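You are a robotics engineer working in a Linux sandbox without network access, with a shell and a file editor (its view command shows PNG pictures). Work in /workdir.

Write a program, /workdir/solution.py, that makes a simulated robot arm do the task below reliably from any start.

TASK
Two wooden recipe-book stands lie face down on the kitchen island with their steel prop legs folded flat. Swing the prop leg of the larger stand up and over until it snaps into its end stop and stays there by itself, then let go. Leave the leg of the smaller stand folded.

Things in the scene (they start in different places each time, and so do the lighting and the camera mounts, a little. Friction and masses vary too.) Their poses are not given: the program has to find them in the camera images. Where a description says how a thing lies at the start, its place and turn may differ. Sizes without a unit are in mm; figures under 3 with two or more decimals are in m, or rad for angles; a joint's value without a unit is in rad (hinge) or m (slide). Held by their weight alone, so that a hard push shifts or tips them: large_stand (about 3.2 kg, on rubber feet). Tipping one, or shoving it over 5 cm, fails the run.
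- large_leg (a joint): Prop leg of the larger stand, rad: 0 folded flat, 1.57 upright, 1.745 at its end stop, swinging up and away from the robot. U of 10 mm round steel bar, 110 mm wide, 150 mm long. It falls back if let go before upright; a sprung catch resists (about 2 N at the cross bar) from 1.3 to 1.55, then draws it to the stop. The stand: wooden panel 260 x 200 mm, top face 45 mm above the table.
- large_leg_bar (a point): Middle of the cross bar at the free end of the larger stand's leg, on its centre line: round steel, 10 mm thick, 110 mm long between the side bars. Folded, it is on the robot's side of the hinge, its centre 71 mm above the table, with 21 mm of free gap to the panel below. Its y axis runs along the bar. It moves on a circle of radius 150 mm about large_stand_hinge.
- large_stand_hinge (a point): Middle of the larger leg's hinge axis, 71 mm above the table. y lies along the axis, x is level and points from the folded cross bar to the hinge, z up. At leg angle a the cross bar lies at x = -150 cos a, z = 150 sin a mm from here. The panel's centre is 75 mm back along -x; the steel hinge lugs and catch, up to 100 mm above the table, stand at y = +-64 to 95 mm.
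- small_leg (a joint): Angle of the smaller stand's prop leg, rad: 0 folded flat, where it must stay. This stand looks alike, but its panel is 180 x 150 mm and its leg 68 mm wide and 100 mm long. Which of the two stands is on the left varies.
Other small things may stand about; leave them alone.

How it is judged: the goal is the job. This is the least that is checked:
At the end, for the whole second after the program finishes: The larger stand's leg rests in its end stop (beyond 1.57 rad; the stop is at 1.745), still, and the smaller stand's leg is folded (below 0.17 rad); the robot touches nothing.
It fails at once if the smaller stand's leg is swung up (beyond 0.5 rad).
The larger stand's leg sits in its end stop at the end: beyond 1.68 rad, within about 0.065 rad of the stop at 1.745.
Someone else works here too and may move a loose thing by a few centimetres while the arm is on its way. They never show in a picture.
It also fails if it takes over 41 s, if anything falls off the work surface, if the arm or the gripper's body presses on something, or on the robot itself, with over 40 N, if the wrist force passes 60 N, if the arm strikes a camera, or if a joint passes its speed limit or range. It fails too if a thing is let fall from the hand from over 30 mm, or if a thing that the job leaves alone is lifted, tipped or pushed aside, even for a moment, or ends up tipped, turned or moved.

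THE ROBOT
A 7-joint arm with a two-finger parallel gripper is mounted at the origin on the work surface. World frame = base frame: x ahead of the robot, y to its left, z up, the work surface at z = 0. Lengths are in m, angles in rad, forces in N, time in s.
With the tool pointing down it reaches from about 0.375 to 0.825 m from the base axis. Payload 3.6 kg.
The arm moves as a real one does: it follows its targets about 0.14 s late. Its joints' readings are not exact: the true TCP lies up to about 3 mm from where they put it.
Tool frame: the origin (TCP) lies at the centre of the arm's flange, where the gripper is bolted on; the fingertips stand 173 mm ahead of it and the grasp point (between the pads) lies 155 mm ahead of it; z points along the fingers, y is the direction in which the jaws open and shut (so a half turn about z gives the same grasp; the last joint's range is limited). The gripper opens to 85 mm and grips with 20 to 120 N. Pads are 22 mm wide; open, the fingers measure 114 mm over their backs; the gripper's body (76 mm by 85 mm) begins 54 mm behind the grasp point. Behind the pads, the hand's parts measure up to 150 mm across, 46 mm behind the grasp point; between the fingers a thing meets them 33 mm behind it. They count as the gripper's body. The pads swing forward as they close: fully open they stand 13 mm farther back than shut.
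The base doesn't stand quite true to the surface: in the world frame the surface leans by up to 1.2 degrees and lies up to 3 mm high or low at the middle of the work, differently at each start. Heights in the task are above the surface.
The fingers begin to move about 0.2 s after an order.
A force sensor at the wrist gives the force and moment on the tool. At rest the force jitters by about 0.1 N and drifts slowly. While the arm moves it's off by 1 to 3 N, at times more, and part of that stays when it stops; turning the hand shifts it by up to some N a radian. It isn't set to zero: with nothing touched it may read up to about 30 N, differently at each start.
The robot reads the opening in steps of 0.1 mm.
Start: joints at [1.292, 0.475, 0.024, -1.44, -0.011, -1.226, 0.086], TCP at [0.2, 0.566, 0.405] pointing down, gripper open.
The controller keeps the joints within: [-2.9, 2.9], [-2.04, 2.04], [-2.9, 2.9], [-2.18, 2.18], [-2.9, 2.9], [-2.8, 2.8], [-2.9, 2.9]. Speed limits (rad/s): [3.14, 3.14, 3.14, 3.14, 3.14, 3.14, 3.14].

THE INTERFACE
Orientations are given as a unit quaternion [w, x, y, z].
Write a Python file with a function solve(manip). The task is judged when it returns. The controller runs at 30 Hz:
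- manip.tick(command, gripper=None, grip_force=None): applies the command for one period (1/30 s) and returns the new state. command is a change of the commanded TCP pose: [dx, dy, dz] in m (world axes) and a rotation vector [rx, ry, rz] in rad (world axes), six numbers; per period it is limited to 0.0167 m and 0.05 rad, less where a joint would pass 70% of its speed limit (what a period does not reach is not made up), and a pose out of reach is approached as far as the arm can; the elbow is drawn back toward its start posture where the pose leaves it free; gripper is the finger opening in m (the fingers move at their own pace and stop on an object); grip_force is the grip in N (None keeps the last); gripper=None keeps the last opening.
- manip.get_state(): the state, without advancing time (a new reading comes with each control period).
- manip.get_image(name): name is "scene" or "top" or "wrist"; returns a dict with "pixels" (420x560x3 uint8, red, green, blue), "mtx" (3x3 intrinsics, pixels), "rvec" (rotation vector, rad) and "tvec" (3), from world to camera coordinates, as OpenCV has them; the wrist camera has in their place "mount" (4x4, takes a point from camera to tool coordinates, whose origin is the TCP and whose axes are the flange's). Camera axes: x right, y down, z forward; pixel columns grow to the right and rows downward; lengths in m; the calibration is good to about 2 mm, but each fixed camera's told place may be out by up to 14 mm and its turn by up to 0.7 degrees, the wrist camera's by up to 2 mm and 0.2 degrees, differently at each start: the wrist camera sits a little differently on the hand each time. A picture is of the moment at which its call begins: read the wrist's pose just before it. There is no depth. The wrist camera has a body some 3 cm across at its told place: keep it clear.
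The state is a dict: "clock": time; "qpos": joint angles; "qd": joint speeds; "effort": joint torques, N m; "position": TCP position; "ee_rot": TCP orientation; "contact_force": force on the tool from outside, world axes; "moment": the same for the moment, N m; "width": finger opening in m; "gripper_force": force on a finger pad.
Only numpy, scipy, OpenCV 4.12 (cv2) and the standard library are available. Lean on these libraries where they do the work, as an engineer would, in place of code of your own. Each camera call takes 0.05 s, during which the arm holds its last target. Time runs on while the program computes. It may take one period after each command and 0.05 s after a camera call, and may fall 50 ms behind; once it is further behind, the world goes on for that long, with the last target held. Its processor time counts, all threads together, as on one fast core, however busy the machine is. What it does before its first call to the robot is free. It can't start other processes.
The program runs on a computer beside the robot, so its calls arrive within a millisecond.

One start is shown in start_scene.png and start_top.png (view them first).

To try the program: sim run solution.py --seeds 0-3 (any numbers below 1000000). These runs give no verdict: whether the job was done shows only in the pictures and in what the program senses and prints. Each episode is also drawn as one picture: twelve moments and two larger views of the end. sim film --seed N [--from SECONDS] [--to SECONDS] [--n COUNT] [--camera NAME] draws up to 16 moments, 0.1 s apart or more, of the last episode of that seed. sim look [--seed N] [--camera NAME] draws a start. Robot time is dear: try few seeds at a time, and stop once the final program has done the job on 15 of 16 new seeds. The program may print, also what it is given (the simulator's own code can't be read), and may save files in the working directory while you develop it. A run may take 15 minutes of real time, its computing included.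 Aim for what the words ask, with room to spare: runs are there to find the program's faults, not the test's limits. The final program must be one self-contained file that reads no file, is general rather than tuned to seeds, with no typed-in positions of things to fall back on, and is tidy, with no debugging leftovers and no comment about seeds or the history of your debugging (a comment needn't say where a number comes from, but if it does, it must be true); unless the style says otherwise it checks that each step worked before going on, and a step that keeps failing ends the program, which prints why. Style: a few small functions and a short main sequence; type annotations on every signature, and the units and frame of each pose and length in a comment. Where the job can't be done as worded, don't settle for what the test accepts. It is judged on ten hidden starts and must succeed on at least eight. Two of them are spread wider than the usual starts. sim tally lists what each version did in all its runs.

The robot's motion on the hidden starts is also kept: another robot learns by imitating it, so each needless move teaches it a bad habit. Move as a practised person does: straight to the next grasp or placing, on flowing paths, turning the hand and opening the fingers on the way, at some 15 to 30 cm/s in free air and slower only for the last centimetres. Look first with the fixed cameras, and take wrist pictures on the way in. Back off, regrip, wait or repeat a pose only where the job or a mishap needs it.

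View /workdir/start_scene.png

View /workdir/start_top.png

```bash
cd /workdir; ls -la; sim --help; sim run --help; sim look --help; sim film --help; nproc; python3 -V
```

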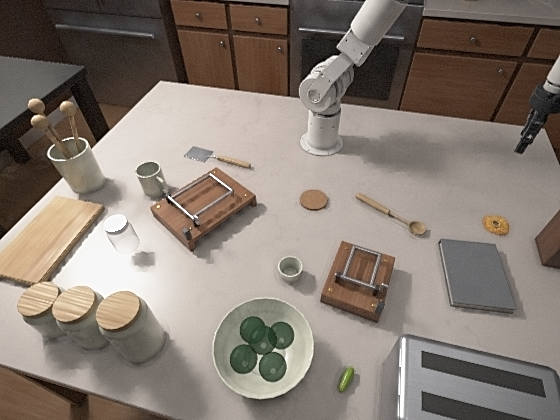

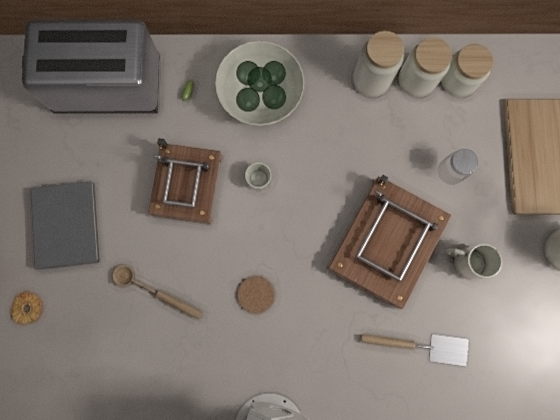

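```text
total 664
drwxr-xr-x  3 agent agent   4096 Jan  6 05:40 .
drwxr-xr-x 23 root  root    4096 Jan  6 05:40 ..
drwxr-xr-x  2 agent agent   4096 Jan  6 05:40 pics
-rw-r--r--  1 agent agent 367470 Jan  1  1970 start_scene.png
-rw-r--r--  1 agent agent 297351 Jan  1  1970 start_top.png
usage: sim [-h] {run,look,film,tally} ...

positional arguments:
  {run,look,film,tally}

options:
  -h, --help            show this help message and exit
usage: sim run [-h] [--seeds SEEDS] [--film] program

positional arguments:
  program

options:
  -h, --help     show this help message and exit
  --seeds SEEDS
  --film
usage: sim look [-h] [--seed SEED] [--camera CAMERA]

options:
  -h, --help       show this help message and exit
  --seed SEED
  --camera CAMERA
usage: sim film [-h] [--seed SEED] [--from START] [--to STOP] [--n N]
                [--camera CAMERA]

options:
  -h, --help       show this help message and exit
  --seed SEED
  --from START
  --to STOP
  --n N
  --camera CAMERA
4
Python 3.13.15
```

```bash
cd /workdir; for s in 1 2 3 4 5 6; do sim look --seed $s --camera top; done; sim look --seed 1 --camera wrist; ls -la pics; python3 -c "import cv2,scipy,numpy;print(cv2.__version__,scipy.__version__,numpy.__version__)"; python3 -c "import matplotlib"
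```

```text
picture: /workdir/pics/look_1.png
picture: /workdir/pics/look_2.png
picture: /workdir/pics/look_3.png
picture: /workdir/pics/look_4.png
picture: /workdir/pics/look_5.png
picture: /workdir/pics/look_6.png
picture: /workdir/pics/look_7.png
total 2024
drwxr-xr-x 2 agent agent   4096 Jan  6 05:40 .
drwxr-xr-x 3 agent agent   4096 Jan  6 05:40 ..
-rw-r--r-- 1 agent agent 291729 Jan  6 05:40 look_1.png
-rw-r--r-- 1 agent agent 296436 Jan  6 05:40 look_2.png
-rw-r--r-- 1 agent agent 287790 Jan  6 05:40 look_3.png
-rw-r--r-- 1 agent agent 290912 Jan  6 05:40 look_4.png
-rw-r--r-- 1 agent agent 296601 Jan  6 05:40 look_5.png
-rw-r--r-- 1 agent agent 294814 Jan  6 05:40 look_6.png
-rw-r--r-- 1 agent agent 288832 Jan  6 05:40 look_7.png
4.12.0 1.16.1 2.3.5
Traceback (most recent call last):
  File "<string>", line 1, in <module>
    import matplotlib
ModuleNotFoundError: No module named 'matplotlib'
```

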